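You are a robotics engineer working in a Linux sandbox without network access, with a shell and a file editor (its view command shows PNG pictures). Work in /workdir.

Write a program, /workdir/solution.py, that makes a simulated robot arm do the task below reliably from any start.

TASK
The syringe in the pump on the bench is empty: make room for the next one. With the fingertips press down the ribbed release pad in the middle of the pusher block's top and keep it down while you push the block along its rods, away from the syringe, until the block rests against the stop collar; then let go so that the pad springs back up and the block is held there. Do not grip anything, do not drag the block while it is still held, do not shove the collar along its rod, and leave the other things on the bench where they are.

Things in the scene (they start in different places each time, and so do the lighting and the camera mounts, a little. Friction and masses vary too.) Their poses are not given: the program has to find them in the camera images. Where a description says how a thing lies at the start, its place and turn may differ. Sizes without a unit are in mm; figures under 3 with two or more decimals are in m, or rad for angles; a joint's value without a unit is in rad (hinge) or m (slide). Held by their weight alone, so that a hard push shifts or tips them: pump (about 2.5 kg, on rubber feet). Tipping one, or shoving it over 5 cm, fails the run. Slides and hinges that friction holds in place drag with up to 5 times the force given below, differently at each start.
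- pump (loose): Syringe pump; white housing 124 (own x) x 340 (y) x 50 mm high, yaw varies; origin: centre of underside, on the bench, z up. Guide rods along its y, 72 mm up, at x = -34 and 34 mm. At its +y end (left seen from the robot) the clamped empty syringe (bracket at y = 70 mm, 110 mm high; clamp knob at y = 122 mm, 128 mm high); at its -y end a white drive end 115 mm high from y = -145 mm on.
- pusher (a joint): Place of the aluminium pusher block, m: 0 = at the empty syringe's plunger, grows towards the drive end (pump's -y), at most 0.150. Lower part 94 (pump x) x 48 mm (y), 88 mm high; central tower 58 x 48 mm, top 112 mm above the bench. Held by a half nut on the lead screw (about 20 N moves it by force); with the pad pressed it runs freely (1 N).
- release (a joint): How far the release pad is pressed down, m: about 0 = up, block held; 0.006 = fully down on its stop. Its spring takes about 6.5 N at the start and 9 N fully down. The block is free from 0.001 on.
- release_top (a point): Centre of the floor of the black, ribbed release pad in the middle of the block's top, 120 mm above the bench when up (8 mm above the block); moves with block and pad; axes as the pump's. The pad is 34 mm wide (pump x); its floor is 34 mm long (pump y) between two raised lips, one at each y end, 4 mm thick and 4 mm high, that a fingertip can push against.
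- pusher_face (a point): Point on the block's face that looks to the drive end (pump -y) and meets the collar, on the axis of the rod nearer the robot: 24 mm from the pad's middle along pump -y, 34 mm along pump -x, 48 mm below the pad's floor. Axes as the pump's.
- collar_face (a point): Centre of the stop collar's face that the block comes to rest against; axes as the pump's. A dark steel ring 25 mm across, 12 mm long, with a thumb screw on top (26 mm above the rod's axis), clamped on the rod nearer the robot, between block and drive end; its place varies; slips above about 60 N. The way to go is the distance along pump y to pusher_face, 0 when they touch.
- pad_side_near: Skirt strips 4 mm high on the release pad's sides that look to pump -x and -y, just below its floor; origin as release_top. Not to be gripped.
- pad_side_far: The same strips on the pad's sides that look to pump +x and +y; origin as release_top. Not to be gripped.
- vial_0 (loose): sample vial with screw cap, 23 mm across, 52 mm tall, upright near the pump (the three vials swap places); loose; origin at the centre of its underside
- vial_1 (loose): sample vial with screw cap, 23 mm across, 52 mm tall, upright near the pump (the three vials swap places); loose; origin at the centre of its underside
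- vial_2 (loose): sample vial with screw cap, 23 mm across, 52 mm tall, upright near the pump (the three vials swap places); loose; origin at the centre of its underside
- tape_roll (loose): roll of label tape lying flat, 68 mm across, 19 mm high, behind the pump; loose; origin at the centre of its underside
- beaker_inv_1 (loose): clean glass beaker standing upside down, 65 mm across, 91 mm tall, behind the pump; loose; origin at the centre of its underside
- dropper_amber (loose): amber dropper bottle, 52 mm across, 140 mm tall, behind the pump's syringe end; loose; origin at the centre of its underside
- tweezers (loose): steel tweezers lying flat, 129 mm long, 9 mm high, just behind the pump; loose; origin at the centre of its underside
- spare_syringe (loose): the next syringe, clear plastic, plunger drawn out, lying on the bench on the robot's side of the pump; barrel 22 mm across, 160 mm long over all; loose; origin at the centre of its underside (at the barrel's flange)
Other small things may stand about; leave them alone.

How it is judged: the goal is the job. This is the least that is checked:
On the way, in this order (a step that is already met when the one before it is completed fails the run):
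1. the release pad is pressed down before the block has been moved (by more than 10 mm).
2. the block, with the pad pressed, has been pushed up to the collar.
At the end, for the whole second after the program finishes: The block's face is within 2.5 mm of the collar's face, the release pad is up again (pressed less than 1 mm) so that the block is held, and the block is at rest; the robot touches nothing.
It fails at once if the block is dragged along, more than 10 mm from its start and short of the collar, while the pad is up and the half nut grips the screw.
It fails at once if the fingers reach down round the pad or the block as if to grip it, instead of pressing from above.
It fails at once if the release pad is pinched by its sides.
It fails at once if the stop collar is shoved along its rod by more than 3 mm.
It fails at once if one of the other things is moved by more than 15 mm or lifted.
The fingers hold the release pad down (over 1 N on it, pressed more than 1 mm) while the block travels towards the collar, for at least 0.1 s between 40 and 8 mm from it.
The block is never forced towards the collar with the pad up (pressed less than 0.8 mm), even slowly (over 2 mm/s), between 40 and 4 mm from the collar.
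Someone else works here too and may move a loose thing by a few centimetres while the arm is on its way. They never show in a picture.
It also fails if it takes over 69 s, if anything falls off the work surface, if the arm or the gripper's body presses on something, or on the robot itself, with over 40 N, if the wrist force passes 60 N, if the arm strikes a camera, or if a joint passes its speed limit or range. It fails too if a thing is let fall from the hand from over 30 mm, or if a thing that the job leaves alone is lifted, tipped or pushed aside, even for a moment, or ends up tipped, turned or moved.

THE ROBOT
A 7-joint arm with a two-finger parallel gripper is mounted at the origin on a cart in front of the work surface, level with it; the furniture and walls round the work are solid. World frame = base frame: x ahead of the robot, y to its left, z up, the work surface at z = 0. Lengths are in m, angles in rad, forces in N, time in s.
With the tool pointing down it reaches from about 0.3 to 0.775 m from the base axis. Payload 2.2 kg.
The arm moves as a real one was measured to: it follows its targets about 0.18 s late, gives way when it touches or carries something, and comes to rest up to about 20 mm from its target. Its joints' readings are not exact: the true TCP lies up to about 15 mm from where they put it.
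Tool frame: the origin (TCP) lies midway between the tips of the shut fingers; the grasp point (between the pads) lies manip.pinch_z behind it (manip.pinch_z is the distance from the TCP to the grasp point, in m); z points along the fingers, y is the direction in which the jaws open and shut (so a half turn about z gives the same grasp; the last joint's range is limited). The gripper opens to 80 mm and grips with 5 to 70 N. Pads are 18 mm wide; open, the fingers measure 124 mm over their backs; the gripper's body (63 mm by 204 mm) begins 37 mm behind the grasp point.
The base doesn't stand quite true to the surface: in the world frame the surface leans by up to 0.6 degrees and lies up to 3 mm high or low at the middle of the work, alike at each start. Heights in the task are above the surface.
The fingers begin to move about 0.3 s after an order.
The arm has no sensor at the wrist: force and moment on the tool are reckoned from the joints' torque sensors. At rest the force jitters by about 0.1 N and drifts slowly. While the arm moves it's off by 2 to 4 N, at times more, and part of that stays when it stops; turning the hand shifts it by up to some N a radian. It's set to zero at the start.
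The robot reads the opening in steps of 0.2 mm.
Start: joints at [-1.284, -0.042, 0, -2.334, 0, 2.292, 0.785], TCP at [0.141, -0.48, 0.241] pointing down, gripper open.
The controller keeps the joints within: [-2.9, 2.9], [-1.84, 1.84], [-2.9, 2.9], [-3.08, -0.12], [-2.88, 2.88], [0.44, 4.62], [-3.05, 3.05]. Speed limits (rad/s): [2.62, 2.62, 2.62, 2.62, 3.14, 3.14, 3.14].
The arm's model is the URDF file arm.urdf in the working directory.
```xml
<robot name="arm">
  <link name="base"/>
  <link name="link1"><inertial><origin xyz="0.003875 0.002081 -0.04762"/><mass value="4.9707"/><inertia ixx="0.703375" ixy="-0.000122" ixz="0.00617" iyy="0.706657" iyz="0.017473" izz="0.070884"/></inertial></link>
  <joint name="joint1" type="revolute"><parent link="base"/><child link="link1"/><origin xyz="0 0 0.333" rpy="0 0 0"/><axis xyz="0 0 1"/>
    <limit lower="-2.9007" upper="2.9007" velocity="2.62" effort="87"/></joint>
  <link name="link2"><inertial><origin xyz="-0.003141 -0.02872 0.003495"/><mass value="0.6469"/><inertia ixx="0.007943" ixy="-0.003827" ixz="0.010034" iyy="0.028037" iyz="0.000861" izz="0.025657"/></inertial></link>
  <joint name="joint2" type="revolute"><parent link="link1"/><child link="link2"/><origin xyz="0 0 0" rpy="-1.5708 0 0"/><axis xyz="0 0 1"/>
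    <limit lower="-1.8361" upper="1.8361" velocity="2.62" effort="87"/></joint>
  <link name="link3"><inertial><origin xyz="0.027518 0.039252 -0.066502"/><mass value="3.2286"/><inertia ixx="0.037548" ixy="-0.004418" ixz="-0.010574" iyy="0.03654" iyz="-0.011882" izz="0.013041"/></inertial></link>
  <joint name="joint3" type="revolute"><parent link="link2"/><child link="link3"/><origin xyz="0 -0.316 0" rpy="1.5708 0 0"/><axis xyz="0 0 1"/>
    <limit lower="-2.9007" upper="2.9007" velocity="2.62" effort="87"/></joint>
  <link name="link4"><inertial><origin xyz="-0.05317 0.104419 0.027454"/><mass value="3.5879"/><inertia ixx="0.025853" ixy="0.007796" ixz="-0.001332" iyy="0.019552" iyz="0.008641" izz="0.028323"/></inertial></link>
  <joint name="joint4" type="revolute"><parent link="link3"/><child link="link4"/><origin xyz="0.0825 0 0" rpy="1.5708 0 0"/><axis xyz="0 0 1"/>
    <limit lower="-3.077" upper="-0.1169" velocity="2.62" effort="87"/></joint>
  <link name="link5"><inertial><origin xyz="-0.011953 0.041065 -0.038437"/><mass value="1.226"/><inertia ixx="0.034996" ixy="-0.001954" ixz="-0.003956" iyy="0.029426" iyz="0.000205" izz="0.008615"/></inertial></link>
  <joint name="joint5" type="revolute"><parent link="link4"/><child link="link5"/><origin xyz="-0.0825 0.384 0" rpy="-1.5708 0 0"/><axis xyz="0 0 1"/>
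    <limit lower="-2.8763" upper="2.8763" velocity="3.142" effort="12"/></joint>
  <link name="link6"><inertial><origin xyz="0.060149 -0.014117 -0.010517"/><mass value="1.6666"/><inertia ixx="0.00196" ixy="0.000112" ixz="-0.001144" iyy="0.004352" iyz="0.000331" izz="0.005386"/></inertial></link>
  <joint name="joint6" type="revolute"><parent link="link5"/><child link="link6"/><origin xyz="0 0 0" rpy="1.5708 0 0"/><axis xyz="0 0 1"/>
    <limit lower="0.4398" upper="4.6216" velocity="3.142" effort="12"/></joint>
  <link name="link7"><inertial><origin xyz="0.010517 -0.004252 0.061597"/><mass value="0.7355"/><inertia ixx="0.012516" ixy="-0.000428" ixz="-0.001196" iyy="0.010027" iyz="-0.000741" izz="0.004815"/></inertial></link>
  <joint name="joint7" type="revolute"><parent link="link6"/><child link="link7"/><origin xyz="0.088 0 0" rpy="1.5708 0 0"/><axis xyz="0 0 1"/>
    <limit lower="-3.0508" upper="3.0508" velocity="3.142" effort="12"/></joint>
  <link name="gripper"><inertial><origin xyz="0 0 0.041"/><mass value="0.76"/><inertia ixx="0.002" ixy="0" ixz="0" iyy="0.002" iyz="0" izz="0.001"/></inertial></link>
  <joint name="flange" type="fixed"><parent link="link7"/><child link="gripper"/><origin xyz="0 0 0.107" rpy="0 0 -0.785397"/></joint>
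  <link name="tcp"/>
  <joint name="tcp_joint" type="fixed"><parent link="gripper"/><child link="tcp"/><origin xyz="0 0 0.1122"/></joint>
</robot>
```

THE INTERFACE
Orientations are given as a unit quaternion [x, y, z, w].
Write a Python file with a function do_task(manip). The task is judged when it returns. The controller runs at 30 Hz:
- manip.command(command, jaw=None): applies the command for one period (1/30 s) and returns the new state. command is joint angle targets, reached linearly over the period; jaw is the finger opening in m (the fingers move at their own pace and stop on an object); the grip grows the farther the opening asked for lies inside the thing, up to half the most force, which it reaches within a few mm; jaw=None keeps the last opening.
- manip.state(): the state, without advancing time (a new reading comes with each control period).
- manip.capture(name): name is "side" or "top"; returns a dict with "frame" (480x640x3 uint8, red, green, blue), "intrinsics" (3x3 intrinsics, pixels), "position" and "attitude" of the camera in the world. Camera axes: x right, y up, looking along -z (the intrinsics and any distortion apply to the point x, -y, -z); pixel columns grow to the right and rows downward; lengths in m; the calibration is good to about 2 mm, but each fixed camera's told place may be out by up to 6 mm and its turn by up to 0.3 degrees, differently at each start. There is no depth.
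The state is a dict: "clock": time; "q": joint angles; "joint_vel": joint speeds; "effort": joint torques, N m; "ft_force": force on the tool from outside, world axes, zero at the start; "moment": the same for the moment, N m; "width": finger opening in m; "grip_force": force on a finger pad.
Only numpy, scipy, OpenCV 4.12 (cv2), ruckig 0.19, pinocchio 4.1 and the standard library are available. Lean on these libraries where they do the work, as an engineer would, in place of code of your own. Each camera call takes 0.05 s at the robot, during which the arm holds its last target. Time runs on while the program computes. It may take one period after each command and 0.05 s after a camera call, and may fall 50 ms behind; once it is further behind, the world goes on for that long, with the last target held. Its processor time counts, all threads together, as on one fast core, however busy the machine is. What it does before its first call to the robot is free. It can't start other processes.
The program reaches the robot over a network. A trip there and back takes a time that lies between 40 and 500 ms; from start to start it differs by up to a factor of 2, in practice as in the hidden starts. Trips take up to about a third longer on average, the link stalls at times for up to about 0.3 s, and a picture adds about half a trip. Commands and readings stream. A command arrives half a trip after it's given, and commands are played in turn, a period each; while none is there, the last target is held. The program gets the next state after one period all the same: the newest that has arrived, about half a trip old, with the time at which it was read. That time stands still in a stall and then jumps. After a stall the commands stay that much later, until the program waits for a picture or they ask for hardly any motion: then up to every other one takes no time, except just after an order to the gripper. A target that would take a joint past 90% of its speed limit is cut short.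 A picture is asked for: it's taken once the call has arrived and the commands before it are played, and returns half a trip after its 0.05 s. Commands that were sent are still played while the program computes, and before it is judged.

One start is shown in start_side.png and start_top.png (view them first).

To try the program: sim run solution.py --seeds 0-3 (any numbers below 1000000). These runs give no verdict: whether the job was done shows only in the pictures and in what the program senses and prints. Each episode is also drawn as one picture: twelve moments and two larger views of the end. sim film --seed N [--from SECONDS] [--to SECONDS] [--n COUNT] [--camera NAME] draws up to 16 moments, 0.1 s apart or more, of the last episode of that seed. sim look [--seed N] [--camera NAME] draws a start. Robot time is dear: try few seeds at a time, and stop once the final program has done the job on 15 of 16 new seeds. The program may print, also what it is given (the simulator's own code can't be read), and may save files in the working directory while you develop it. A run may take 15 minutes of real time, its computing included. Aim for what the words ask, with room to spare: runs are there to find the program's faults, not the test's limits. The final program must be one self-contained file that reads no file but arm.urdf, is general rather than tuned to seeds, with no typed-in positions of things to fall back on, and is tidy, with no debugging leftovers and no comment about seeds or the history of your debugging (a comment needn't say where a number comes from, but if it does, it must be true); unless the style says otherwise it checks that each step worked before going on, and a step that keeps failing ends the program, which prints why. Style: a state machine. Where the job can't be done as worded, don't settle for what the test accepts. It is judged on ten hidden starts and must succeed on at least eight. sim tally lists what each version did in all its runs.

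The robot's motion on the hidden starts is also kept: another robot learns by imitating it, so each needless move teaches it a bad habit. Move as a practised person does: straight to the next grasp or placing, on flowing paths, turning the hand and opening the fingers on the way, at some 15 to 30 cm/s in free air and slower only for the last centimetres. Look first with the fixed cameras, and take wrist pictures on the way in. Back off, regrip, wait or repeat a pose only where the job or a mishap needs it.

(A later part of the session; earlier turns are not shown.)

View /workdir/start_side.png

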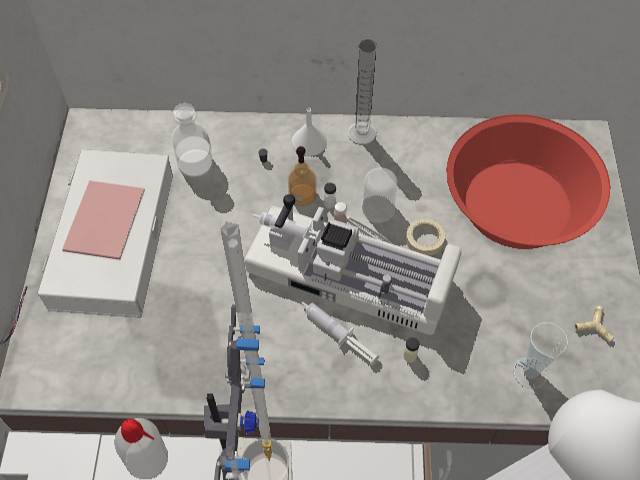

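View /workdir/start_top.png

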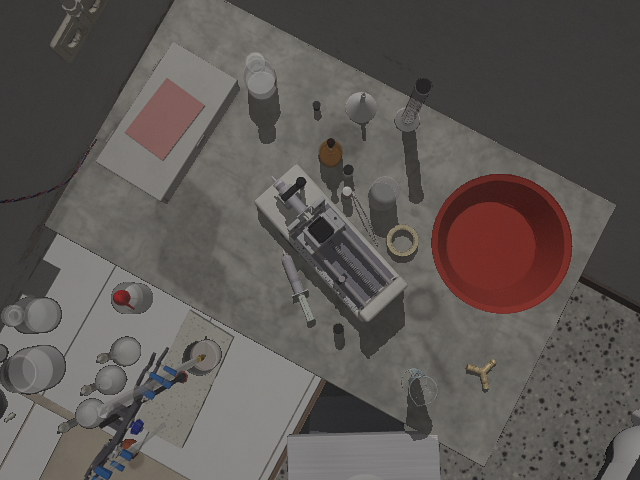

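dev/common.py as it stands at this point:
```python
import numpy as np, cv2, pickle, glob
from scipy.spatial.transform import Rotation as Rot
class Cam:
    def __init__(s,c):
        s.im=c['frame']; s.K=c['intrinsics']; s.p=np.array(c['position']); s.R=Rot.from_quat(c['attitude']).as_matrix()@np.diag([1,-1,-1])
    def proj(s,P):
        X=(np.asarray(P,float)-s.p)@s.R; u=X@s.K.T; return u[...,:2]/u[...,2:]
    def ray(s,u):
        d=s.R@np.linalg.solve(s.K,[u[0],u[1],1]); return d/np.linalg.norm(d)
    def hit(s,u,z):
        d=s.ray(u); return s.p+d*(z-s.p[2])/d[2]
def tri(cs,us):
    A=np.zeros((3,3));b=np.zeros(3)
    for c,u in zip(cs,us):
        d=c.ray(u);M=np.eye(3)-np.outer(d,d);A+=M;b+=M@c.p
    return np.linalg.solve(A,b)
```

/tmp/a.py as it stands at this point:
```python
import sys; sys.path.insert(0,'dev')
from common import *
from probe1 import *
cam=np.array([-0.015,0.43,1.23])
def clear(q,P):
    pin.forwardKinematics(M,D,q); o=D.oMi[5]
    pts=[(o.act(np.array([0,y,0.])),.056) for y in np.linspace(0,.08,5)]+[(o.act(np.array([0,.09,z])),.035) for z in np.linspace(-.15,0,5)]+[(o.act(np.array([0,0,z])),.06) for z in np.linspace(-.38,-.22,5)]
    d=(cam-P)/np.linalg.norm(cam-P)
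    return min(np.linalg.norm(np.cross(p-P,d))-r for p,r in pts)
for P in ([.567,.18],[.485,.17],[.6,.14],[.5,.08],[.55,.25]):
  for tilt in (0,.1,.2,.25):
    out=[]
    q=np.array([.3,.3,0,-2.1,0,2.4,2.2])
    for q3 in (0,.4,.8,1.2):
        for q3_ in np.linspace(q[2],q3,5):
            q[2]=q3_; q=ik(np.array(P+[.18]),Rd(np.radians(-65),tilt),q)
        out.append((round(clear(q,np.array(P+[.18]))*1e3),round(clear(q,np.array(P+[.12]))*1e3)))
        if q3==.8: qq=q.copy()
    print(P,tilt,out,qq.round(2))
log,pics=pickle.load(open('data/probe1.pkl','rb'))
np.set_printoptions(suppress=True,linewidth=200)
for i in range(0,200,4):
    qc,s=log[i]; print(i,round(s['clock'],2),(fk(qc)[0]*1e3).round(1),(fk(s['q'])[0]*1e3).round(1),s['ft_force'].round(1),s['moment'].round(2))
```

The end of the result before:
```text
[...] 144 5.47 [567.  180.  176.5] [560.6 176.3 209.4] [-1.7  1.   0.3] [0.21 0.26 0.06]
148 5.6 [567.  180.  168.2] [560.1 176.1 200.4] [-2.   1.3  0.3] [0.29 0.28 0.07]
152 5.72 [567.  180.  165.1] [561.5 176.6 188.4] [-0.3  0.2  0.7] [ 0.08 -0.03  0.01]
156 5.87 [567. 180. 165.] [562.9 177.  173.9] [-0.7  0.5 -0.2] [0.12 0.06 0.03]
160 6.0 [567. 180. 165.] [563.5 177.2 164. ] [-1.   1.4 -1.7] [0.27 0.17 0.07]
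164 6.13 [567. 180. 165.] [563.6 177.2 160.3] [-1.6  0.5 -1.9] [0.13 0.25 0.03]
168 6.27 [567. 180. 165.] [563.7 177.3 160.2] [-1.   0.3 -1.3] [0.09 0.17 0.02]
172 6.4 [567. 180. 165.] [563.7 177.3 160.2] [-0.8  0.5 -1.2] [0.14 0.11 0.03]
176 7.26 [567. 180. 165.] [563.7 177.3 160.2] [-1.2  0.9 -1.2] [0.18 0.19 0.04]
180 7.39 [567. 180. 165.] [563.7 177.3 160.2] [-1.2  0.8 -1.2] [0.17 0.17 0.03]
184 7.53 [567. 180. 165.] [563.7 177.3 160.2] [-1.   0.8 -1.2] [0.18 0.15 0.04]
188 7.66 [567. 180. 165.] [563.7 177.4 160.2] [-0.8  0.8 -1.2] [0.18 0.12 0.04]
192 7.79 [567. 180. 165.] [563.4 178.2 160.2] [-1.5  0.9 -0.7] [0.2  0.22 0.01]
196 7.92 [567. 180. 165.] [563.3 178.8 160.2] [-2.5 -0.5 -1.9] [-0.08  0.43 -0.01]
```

```bash
cd /workdir; cat > /tmp/a.py <<'E'
import sys; sys.path.insert(0,'dev')
from common import *
fs=sorted(glob.glob('data/grab*'))
def rect(c,o,yaw,z,xr,yr,res):
    xs=np.arange(xr[1],xr[0],-res); ys=np.arange(yr[1],yr[0],-res)
    X,Y=np.meshgrid(xs,ys,indexing='ij'); cs,sn=np.cos(yaw),np.sin(yaw)
    P=np.stack([o[0]+cs*X-sn*Y,o[1]+sn*X+cs*Y,X*0+z],-1); u=c.proj(P).astype(np.float32)
    return cv2.remap(c.im,u[...,0],u[...,1],cv2.INTER_CUBIC)
poses=[]
for f in fs:
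    d=pickle.load(open(f,'rb')); c=Cam(d['top'])
    g=np.log(rect(c,(0,0),0,.122,(.3,.8),(-.2,.45),.002).max(2)+5.).astype(np.float32)
    k=np.zeros((31,31),np.float32); r=np.hypot(*np.mgrid[-15:16,-15:16]); k[r<8]=-1/(r<8).sum(); m=(r>11)&(r<14); k[m]=1/m.sum()
    s=cv2.filter2D(g,-1,k); i,j=np.unravel_index(s.argmax(),s.shape); pad=np.array([.8-i*.002,.45-j*.002])
    best=[]
    for yaw in np.radians(np.arange(-90,10,.25)):
        im=rect(c,pad,yaw,.072,(-.07,.07),(-.13,-.04),.002).mean((1,2)); best.append((np.square(np.diff(im)).sum(),yaw))
    yaw=max(best)[1]; print(pad,s.max(),np.degrees(yaw)); poses.append((pad,yaw))
rows=[]
for f,(pad,yaw) in zip(fs,poses):
    d=pickle.load(open(f,'rb')); r=[]
    for n in ('top','side'):
        im=rect(Cam(d[n]),pad,yaw,.072,(-.1,.1),(-.22,.22),.0005)[:,:,::-1]
        r.append(cv2.convertScaleAbs(im,alpha=230/np.percentile(im,99)))
    rows.append(np.hstack(r))
cv2.imwrite('/tmp/a.png',np.vstack(rows[:3]));cv2.imwrite('/tmp/b.png',np.vstack(rows[3:]))
pickle.dump(poses,open('/tmp/poses.pkl','wb'))
E
python /tmp/a.py
```

View /tmp/a.png

View /tmp/b.png

```text
[0.686 0.212] 1.0133555 -59.5
[0.54  0.266] 1.1544948 -17.5
[0.66  0.164] 1.0169907 -55.25
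[0.668 0.202] 0.9618069 -33.0
[0.65  0.134] 1.0025958 -56.0
[0.642 0.156] 0.97121143 -47.25
```

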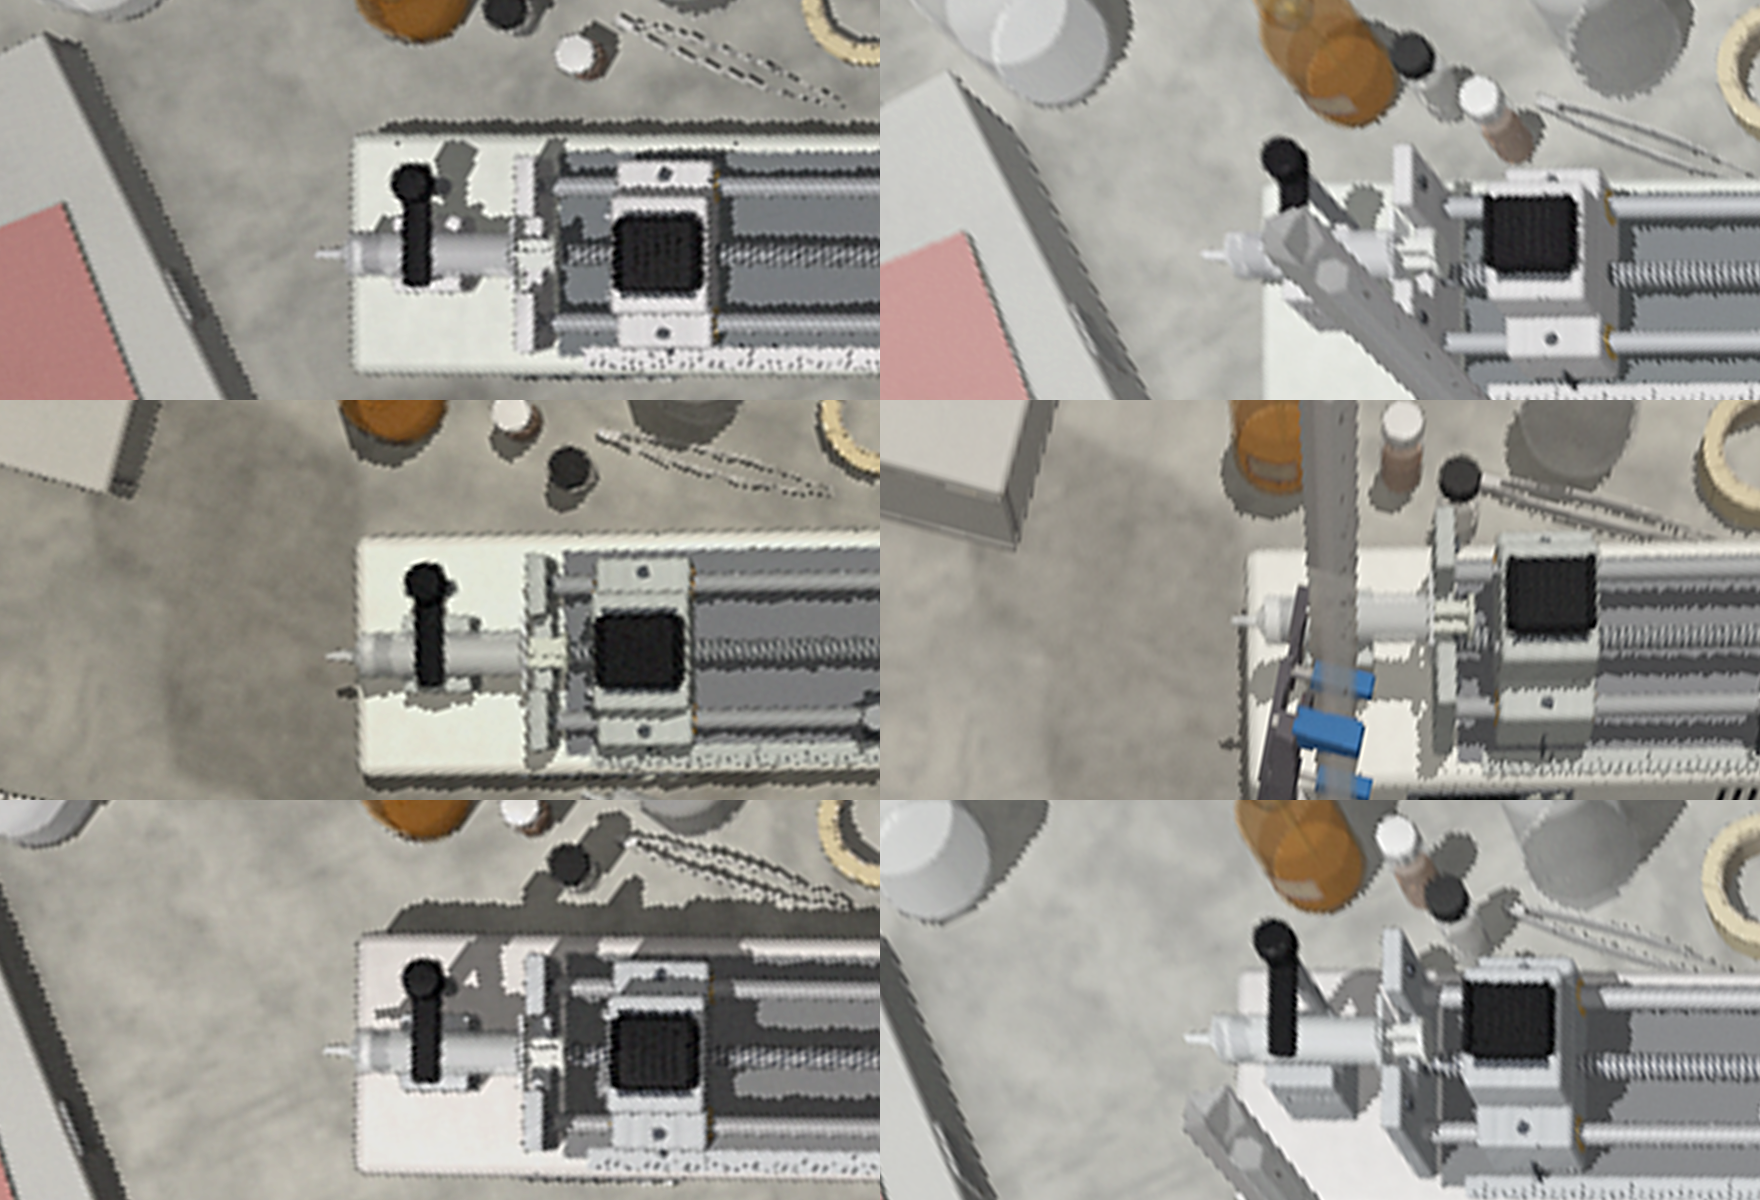

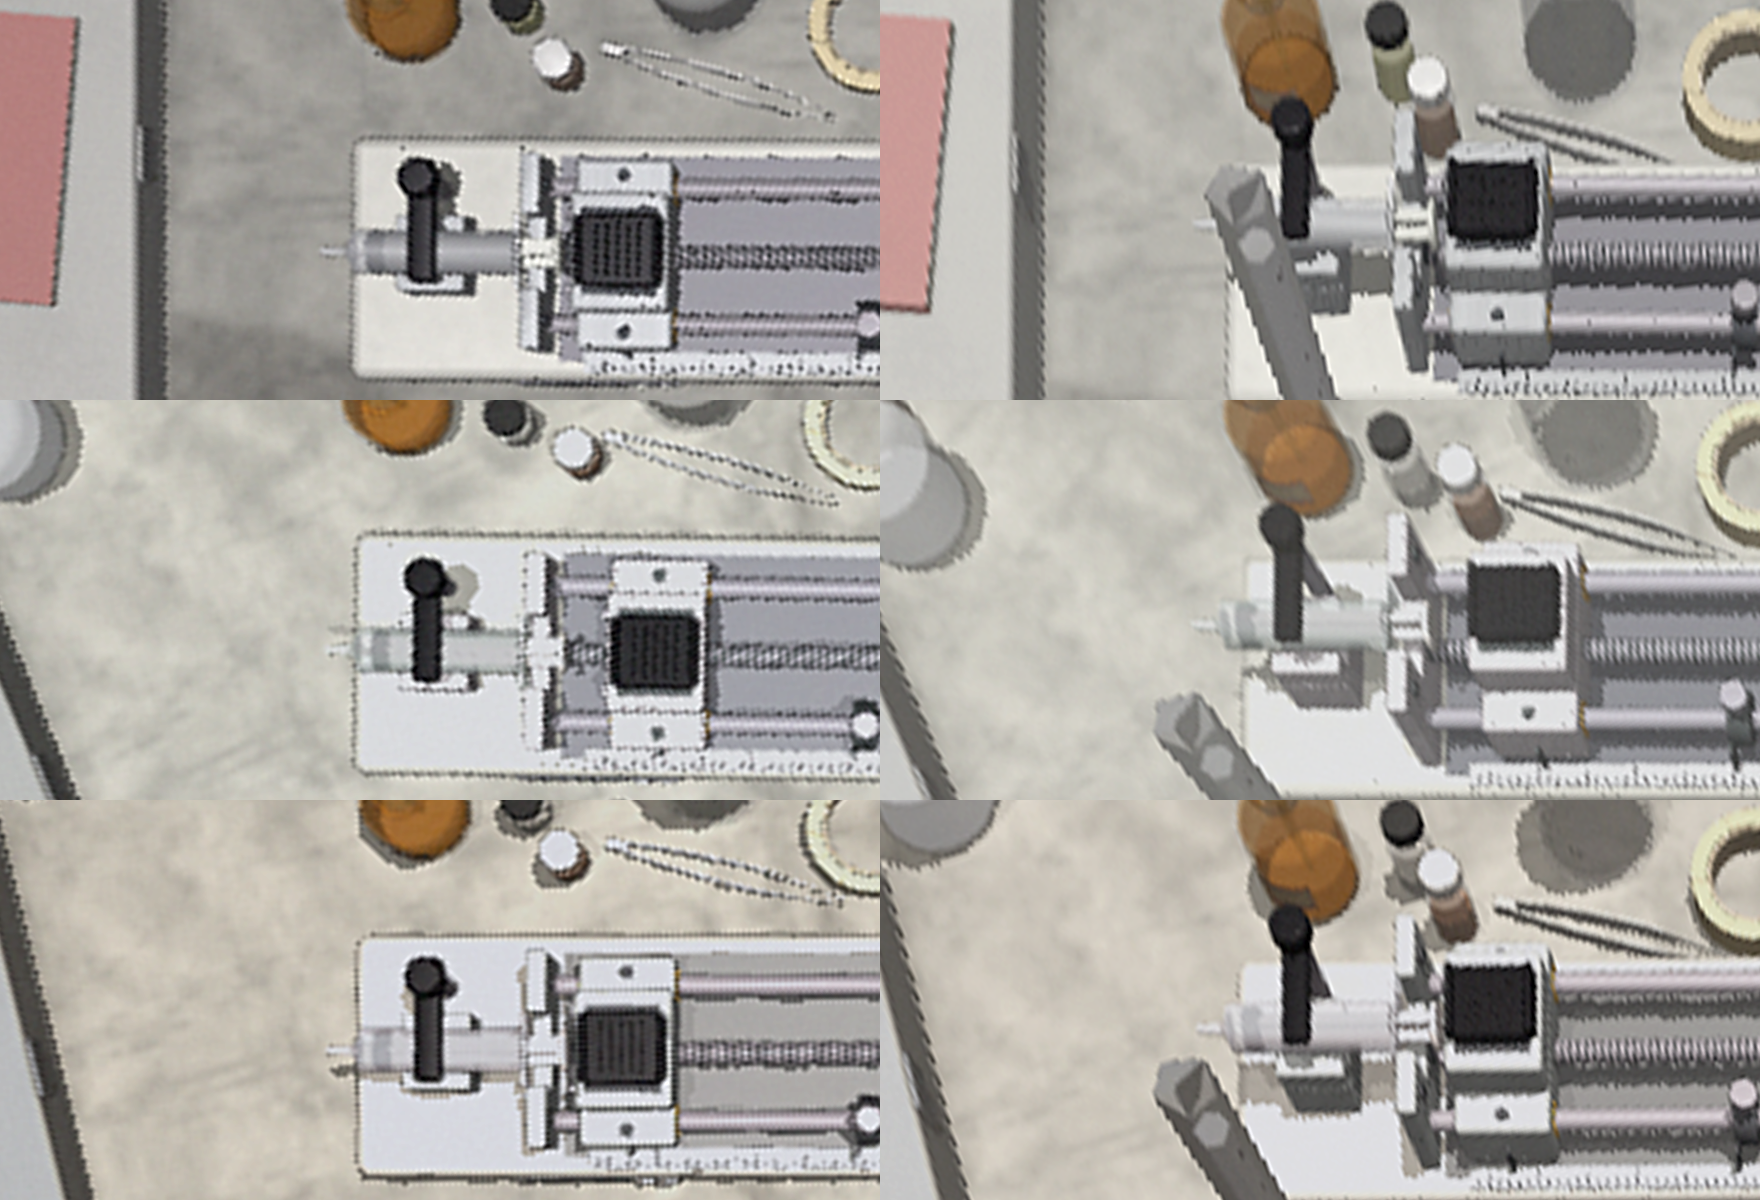

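```bash
cd /workdir; cat > /tmp/a.py <<'E'
import sys; sys.path.insert(0,'dev')
from common import *
fs=sorted(glob.glob('data/grab*'))
def rect(c,o,yaw,z,xr,yr,res):
    xs=np.arange(xr[1],xr[0],-res); ys=np.arange(yr[1],yr[0],-res)
    X,Y=np.meshgrid(xs,ys,indexing='ij'); cs,sn=np.cos(yaw),np.sin(yaw)
    P=np.stack([o[0]+cs*X-sn*Y,o[1]+sn*X+cs*Y,X*0+z],-1); u=c.proj(P).astype(np.float32)
    return cv2.remap(c.im,u[...,0],u[...,1],cv2.INTER_CUBIC)
poses=pickle.load(open('/tmp/poses.pkl','rb'))
# origin by hand: from lever (y=122) and rod centre line
out={}
for n in ('top','side'):
  ims={z:[] for z in (.05,.072,.112)}
  for f,(k,yaw) in zip(fs,poses):
    c=Cam(pickle.load(open(f,'rb'))[n]); R=np.array([[np.cos(yaw),-np.sin(yaw)],[np.sin(yaw),np.cos(yaw)]])
    o=k+R@[-.028,-.11]
    pr=rect(c,o,yaw,.072,(-.07,.07),(-.1,-.03),.0005).mean((1,2)); xs=.07-.0005*np.arange(len(pr))
    f_=lambda x:np.interp(-x,-xs,pr)
    ds=np.arange(-.015,.015,.0005); dx=ds[np.argmax([sum(f_(d+r+e) for r in(-.034,.034) for e in(-.003,0,.003))-1.5*sum(f_(d+r+e) for r in(-.034,.034) for e in(-.009,.009)) for d in ds])]
    o=o+R@[dx,0]
    pr=rect(c,o,yaw,.124,(.025,.04),(.1,.145),.0005).mean((0,2)); w=np.clip(np.median(pr)*.5+pr.min()*.5-pr,0,None); dy=(.145-.0005*np.arange(len(pr)))@w/w.sum()-.122
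    o=o+R@[0,dy]; print(n,o,dx,dy)
    for z in ims:
        im=rect(c,o,yaw,z,(-.08,.08),(-.19,.19),.0004)[:,:,::-1].astype(float); ims[z].append(im*235/np.percentile(im,99))
  out[n]=np.vstack([np.mean(ims[z],0) for z in ims])
im=np.clip(np.hstack([out['top'],out['side']]),0,255).astype(np.uint8)
for bx in (0,950):
  for by in (0,400,800):
    for y in range(-180,181,20):
        u=bx+int((190-y)/.4); cv2.line(im,(u,by),(u,by+10),(0,0,255)); cv2.putText(im,str(y),(u-12,by+22),0,.35,(0,0,255))
    for x in range(-70,71,10):
        v=by+int((80-x)/.4); cv2.line(im,(bx,v),(bx+10,v),(0,0,255)); cv2.putText(im,str(x),(bx+12,v+3),0,.35,(0,0,255))
cv2.imwrite('/tmp/a.png',im)
E
python /tmp/a.py
```

View /tmp/a.png

```text
top [0.56737009 0.17577882] -0.000999999999999987 -0.010598625952592242
top [0.46227361 0.16081755] -0.014499999999999999 -0.013687064837276691
top [0.54153575 0.11772193] -0.0014999999999999875 -0.013714140458935195
top [0.5657084  0.12251809] -0.014499999999999999 -0.012371135190075613
top [0.52457206 0.10005894] -0.013999999999999999 -0.012964073548942884
top [0.5237349  0.10182975] -0.012499999999999997 -0.013615533980582573
side [0.5598588  0.17947847] -0.007999999999999993 -0.015192862102578475
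side [0.46193925 0.16141984] -0.015 -0.013213190184049095
side [0.54531103 0.121558  ] -0.0024999999999999883 -0.0084256404994794
side [0.58302059 0.11704515] 0.0030000000000000165 -0.007532233464771998
side [0.53688712 0.0848443 ] 0.005500000000000019 -0.011262341189324218
side [0.5391652  0.08885737] 0.0075000000000000205 -0.011090376430911736
```

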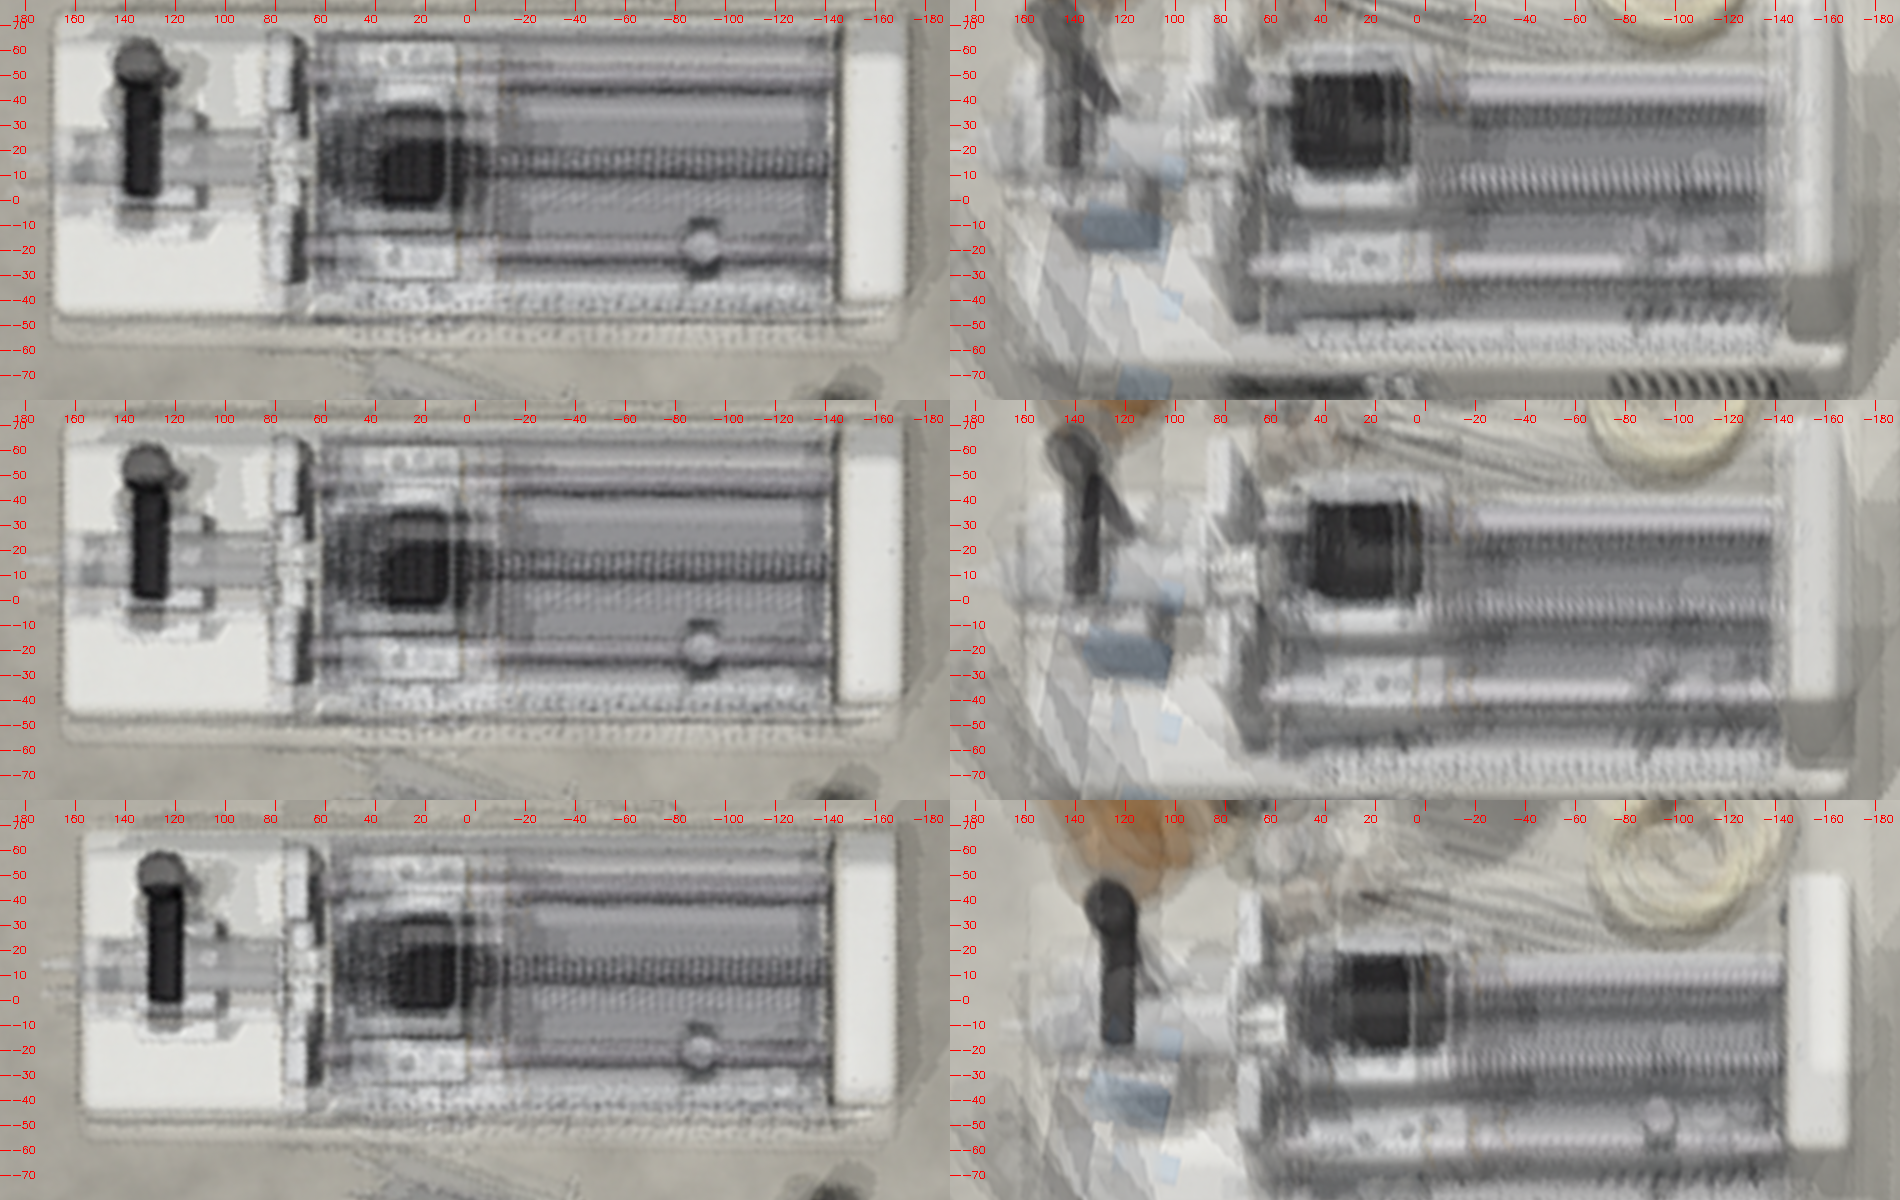

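```bash
cd /workdir; cat > dev/vis.py <<'E'
import cv2, numpy as np
from scipy.spatial.transform import Rotation
MM=1e-3
def rot_z(a):
    c,s=np.cos(a),np.sin(a); return np.array([[c,-s,0],[s,c,0],[0,0,1.]])
class View:
    def __init__(self, shot):
        self.K=np.asarray(shot["intrinsics"],float); self.origin=np.asarray(shot["position"],float)
        self.R=Rotation.from_quat(shot["attitude"]).as_matrix()@np.diag([1.,-1,-1])
        self.im=shot['frame']
        grey=shot["frame"].astype(np.float32).mean(axis=2)
        self.level=np.log(cv2.GaussianBlur(grey,(0,0),0.6)+8)
    def project(self,P):
        u=(P-self.origin)@(self.R@self.K.T); return u[...,:2]/u[...,2:]
    def back(self,u,z):
        d=self.R@np.linalg.solve(self.K,[u[0],u[1],1]); return self.origin+d*(z-self.origin[2])/d[2]
    def sample(self,P):
        u=self.project(P).astype(np.float32).reshape(len(P),-1,2)
        return cv2.remap(self.level,u,None,cv2.INTER_LINEAR,borderMode=cv2.BORDER_REPLICATE).reshape(P.shape[:-1])
    def match(self,P):
        l=self.sample(P); return np.tanh((l[...,0]-l[...,1])/0.25).mean(-1)
def edge(a,b,bright,n):
    p=np.linspace(a,b,n); return np.stack([p+bright,p-np.array(bright)],1)*MM
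def ridge(a,b,off,n):
    p=np.linspace(a,b,n); return np.concatenate([np.stack([p,p+s*np.array(off)],1) for s in(1,-1)])*MM
def box(x0,x1,y0,y1,z,sign,nx,ny,d=2.):
    s=sign*d
    return np.concatenate([edge((x0+3,y0,z),(x1-3,y0,z),(0,s,0),nx),edge((x0+3,y1,z),(x1-3,y1,z),(0,-s,0),nx),
       edge((x0,y0+3,z),(x0,y1-3,z),(s,0,0),ny),edge((x1,y0+3,z),(x1,y1-3,z),(-s,0,0),ny)])
BODY=np.concatenate([
 edge((-55,168,50),(55,168,50),(0,-3,0),10),
 edge((-60,80,50),(-60,160,50),(3,0,0),8),edge((60,80,50),(60,160,50),(-3,0,0),8),
 ridge((-34,-135,72),(-34,-25,72),(9,0,0),10),ridge((34,-135,72),(34,-25,72),(9,0,0),10),
 edge((-50,-135,50),(-50,-25,50),(-3,0,0),10),
 box(-55,55,-168,-145,114,1,10,3,2.5),
 box(-15,44,116,128,121,-1,8,2),
 ridge((-45,70,110),(-20,70,110),(0,7,0),3),ridge((45,70,110),(20,70,110),(0,7,0),3)])
BLOCK=np.concatenate([box(-18,18,-21.5,21.5,120,-1,8,8),
  edge((-44,-24,88),(-32,-24,88),(0,2.5,0),3),edge((-44,24,88),(-32,24,88),(0,-2.5,0),3),edge((-47,-20,88),(-47,20,88),(2.5,0,0),4)])
def place(model,poses):
    poses=np.atleast_2d(poses); c,s=(f(poses[:,2])[:,None,None] for f in(np.cos,np.sin))
    x,y,z=np.moveaxis(model,-1,0)
    X=poses[:,0,None,None]+c*x-s*y
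    return np.stack([X,poses[:,1,None,None]+s*x+c*y,np.broadcast_to(z,X.shape)],-1)
def shifted(pose,dx,dy):
    dx,dy=np.broadcast_arrays(dx,dy); c,s=np.cos(pose[2]),np.sin(pose[2])
    return np.stack([pose[0]+c*dx-s*dy,pose[1]+s*dx+c*dy,pose[2]+0*dx],-1)
GRID=np.stack(np.meshgrid(*[[-1,0,1.]]*3),-1).reshape(-1,3)
def polish(view,model,pose):
    for step in (2,2,1,1,1,.5,.5,.25):
        c=pose+GRID*step*[MM,MM,0.006]; s=view.match(place(model,c)); pose=c[s.argmax()]
    return pose,s.max()
def slide(view,model,pose,ys):
    return view.match(place(model,shifted(pose,0,ys)))
def whole(pad_y): return np.concatenate([BODY,BLOCK+[0,pad_y,0]])
def search(view,model,pose,reach=24,turn=np.arange(-.2,.21,.04)):
    win=np.lib.stride_tricks.sliding_window_view(np.pad(view.level,reach,mode='edge'),(2*reach+1,)*2)
    best=[]
    for t in turn:
        u=np.clip(np.rint(view.project(place(model,pose+[0,0,t])[0])).astype(int),0,[639,479])
        s=np.tanh((win[u[:,0,1],u[:,0,0]]-win[u[:,1,1],u[:,1,0]])/.25).mean(0)
        i,j=np.unravel_index(s.argmax(),s.shape)
        p=view.back(view.project(np.array([pose[0],pose[1],.09]))+[j-reach,i-reach],.09)
        best.append((s.max(),(p[0],p[1],pose[2]+t)))
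    return polish(view,model,np.array(max(best)[1]))
def find(view):
    xs,ys=np.arange(.25,.85,.002),np.arange(-.45,.5,.002)
    P=np.stack(np.meshgrid(xs,ys,[.12],indexing='ij'),-1)[:,:,0]
    g=view.sample(P); r=np.hypot(*np.mgrid[-14:15,-14:15]); inner=r<8; ring=(r>11)&(r<14)
    ker=(ring/ring.sum()-inner/inner.sum()).astype(np.float32)
    s=cv2.filter2D(g,-1,ker); pk=np.argwhere(s==cv2.dilate(s,np.ones((15,15))))
    pk=pk[np.argsort(-s[pk[:,0],pk[:,1]])[:10]]
    yaws=np.arange(-np.pi,np.pi,.04)
    c=np.array([[*P[i,j,:2],y] for i,j in pk for y in yaws])
    best=[]
    for pad_y in np.arange(-.11,.045,.005) if 0 else np.arange(-.01,.045,.005):
        m=(whole(pad_y)-[0,pad_y,0])[::2]; sc=view.match(place(m,c)); k=sc.argmax()
        best.append((sc[k],pad_y,k))
    _,pad_y,k=max(best); pose=shifted(c[k],0,-pad_y)
    pose,_=search(view,BODY,pose,3,[-.03,0,.03])
    ys=pad_y+np.arange(-.008,.008,.00025); pad_y=ys[slide(view,BLOCK,pose,ys).argmax()]
    pose,sc=polish(view,whole(pad_y),pose)
    return pose,pad_y,sc
E
cat > /tmp/a.py <<'E'
import sys,time,pickle,glob; sys.path.insert(0,'dev')
from vis import *
fs=sorted(glob.glob('data/grab*'))
def rect(c,o,z,xr,yr,res,side=False):
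    xs=np.arange(xr[1],xr[0],-res); ys=np.arange(yr[1],yr[0],-res)
    X,Y=np.meshgrid(xs,ys,indexing='ij')
    P=(np.stack([X,Y,X*0+z],-1) if not side else np.stack([X*0+z,Y,X],-1))@rot_z(o[2]).T+[o[0],o[1],0]; u=c.project(P).astype(np.float32)
    return cv2.remap(c.im,u[...,0],u[...,1],cv2.INTER_CUBIC)
ims={}
for f in fs:
    d=pickle.load(open(f,'rb')); t,s=View(d['top']),View(d['side'])
    t0=time.time(); pose,py,sc=find(t); t1=time.time(); ps,ss=search(s,whole(py),pose); t2=time.time()
    ys=np.arange(-.01,.05,.00025)
    print(pose.round(4),round(py,4),sc,ps.round(4),ss,ys[slide(s,BLOCK,ps,ys).argmax()].round(4),round(t1-t0,2),round(t2-t1,2))
    for n,v,p in(('top',t,pose),('side',s,ps)):
        for z in(.05,.072,.114,-.062):
            im=rect(v,p,z,(-.08,.08),(-.19,.19),.0004,z<0)[:,:,::-1].astype(float); ims.setdefault((n,z),[]).append(im*235/np.percentile(im,99))
im=np.clip(np.hstack([np.vstack([np.median(ims[n,z],0) for z in(.05,.072,.114,-.062)]) for n in('top','side')]),0,255).astype(np.uint8)[:1420].copy()
for bx in (0,950):
  for by in (0,400,800,1200):
    for y in range(-180,181,20):
        u=bx+int((190-y)/.4); cv2.line(im,(u,by),(u,by+10),(0,0,255)); cv2.putText(im,str(y),(u-12,by+22),0,.35,(0,0,255))
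    for x in range(-70,71,10):
        v=by+int((80-x)/.4); cv2.line(im,(bx,v),(bx+10,v),(0,0,255)); cv2.putText(im,str(x),(bx+12,v+3),0,.35,(0,0,255))
cv2.imwrite('/tmp/a.png',im)
E
python /tmp/a.py
```

View /tmp/a.png

```text
[ 0.5685  0.1739 -1.0366] 0.0073 0.8427956 [ 0.5572  0.1799 -1.0186] 0.6271338 0.0058 0.18 0.01
[ 0.4788  0.1549 -0.2871] 0.0213 0.8813884 [ 0.4812  0.1454 -0.2886] 0.6124335 0.0215 0.19 0.01
[ 0.5425  0.1159 -0.9756] 0.013 0.83090425 [ 0.5435  0.1231 -0.9561] 0.6780331 0.0128 0.2 0.01
[ 0.5778  0.1146 -0.5786] 0.032 0.63278425 [ 0.5792  0.1165 -0.5506] 0.5731194 0.031 0.19 0.01
[ 0.5331  0.0879 -0.9921] 0.013 0.71166414 [ 0.535   0.0871 -0.9596] 0.6320757 0.0133 0.19 0.01
[ 0.5335  0.0908 -0.8216] 0.032 0.745449 [ 0.5332  0.0913 -0.7981] 0.634815 0.031 0.19 0.01
```

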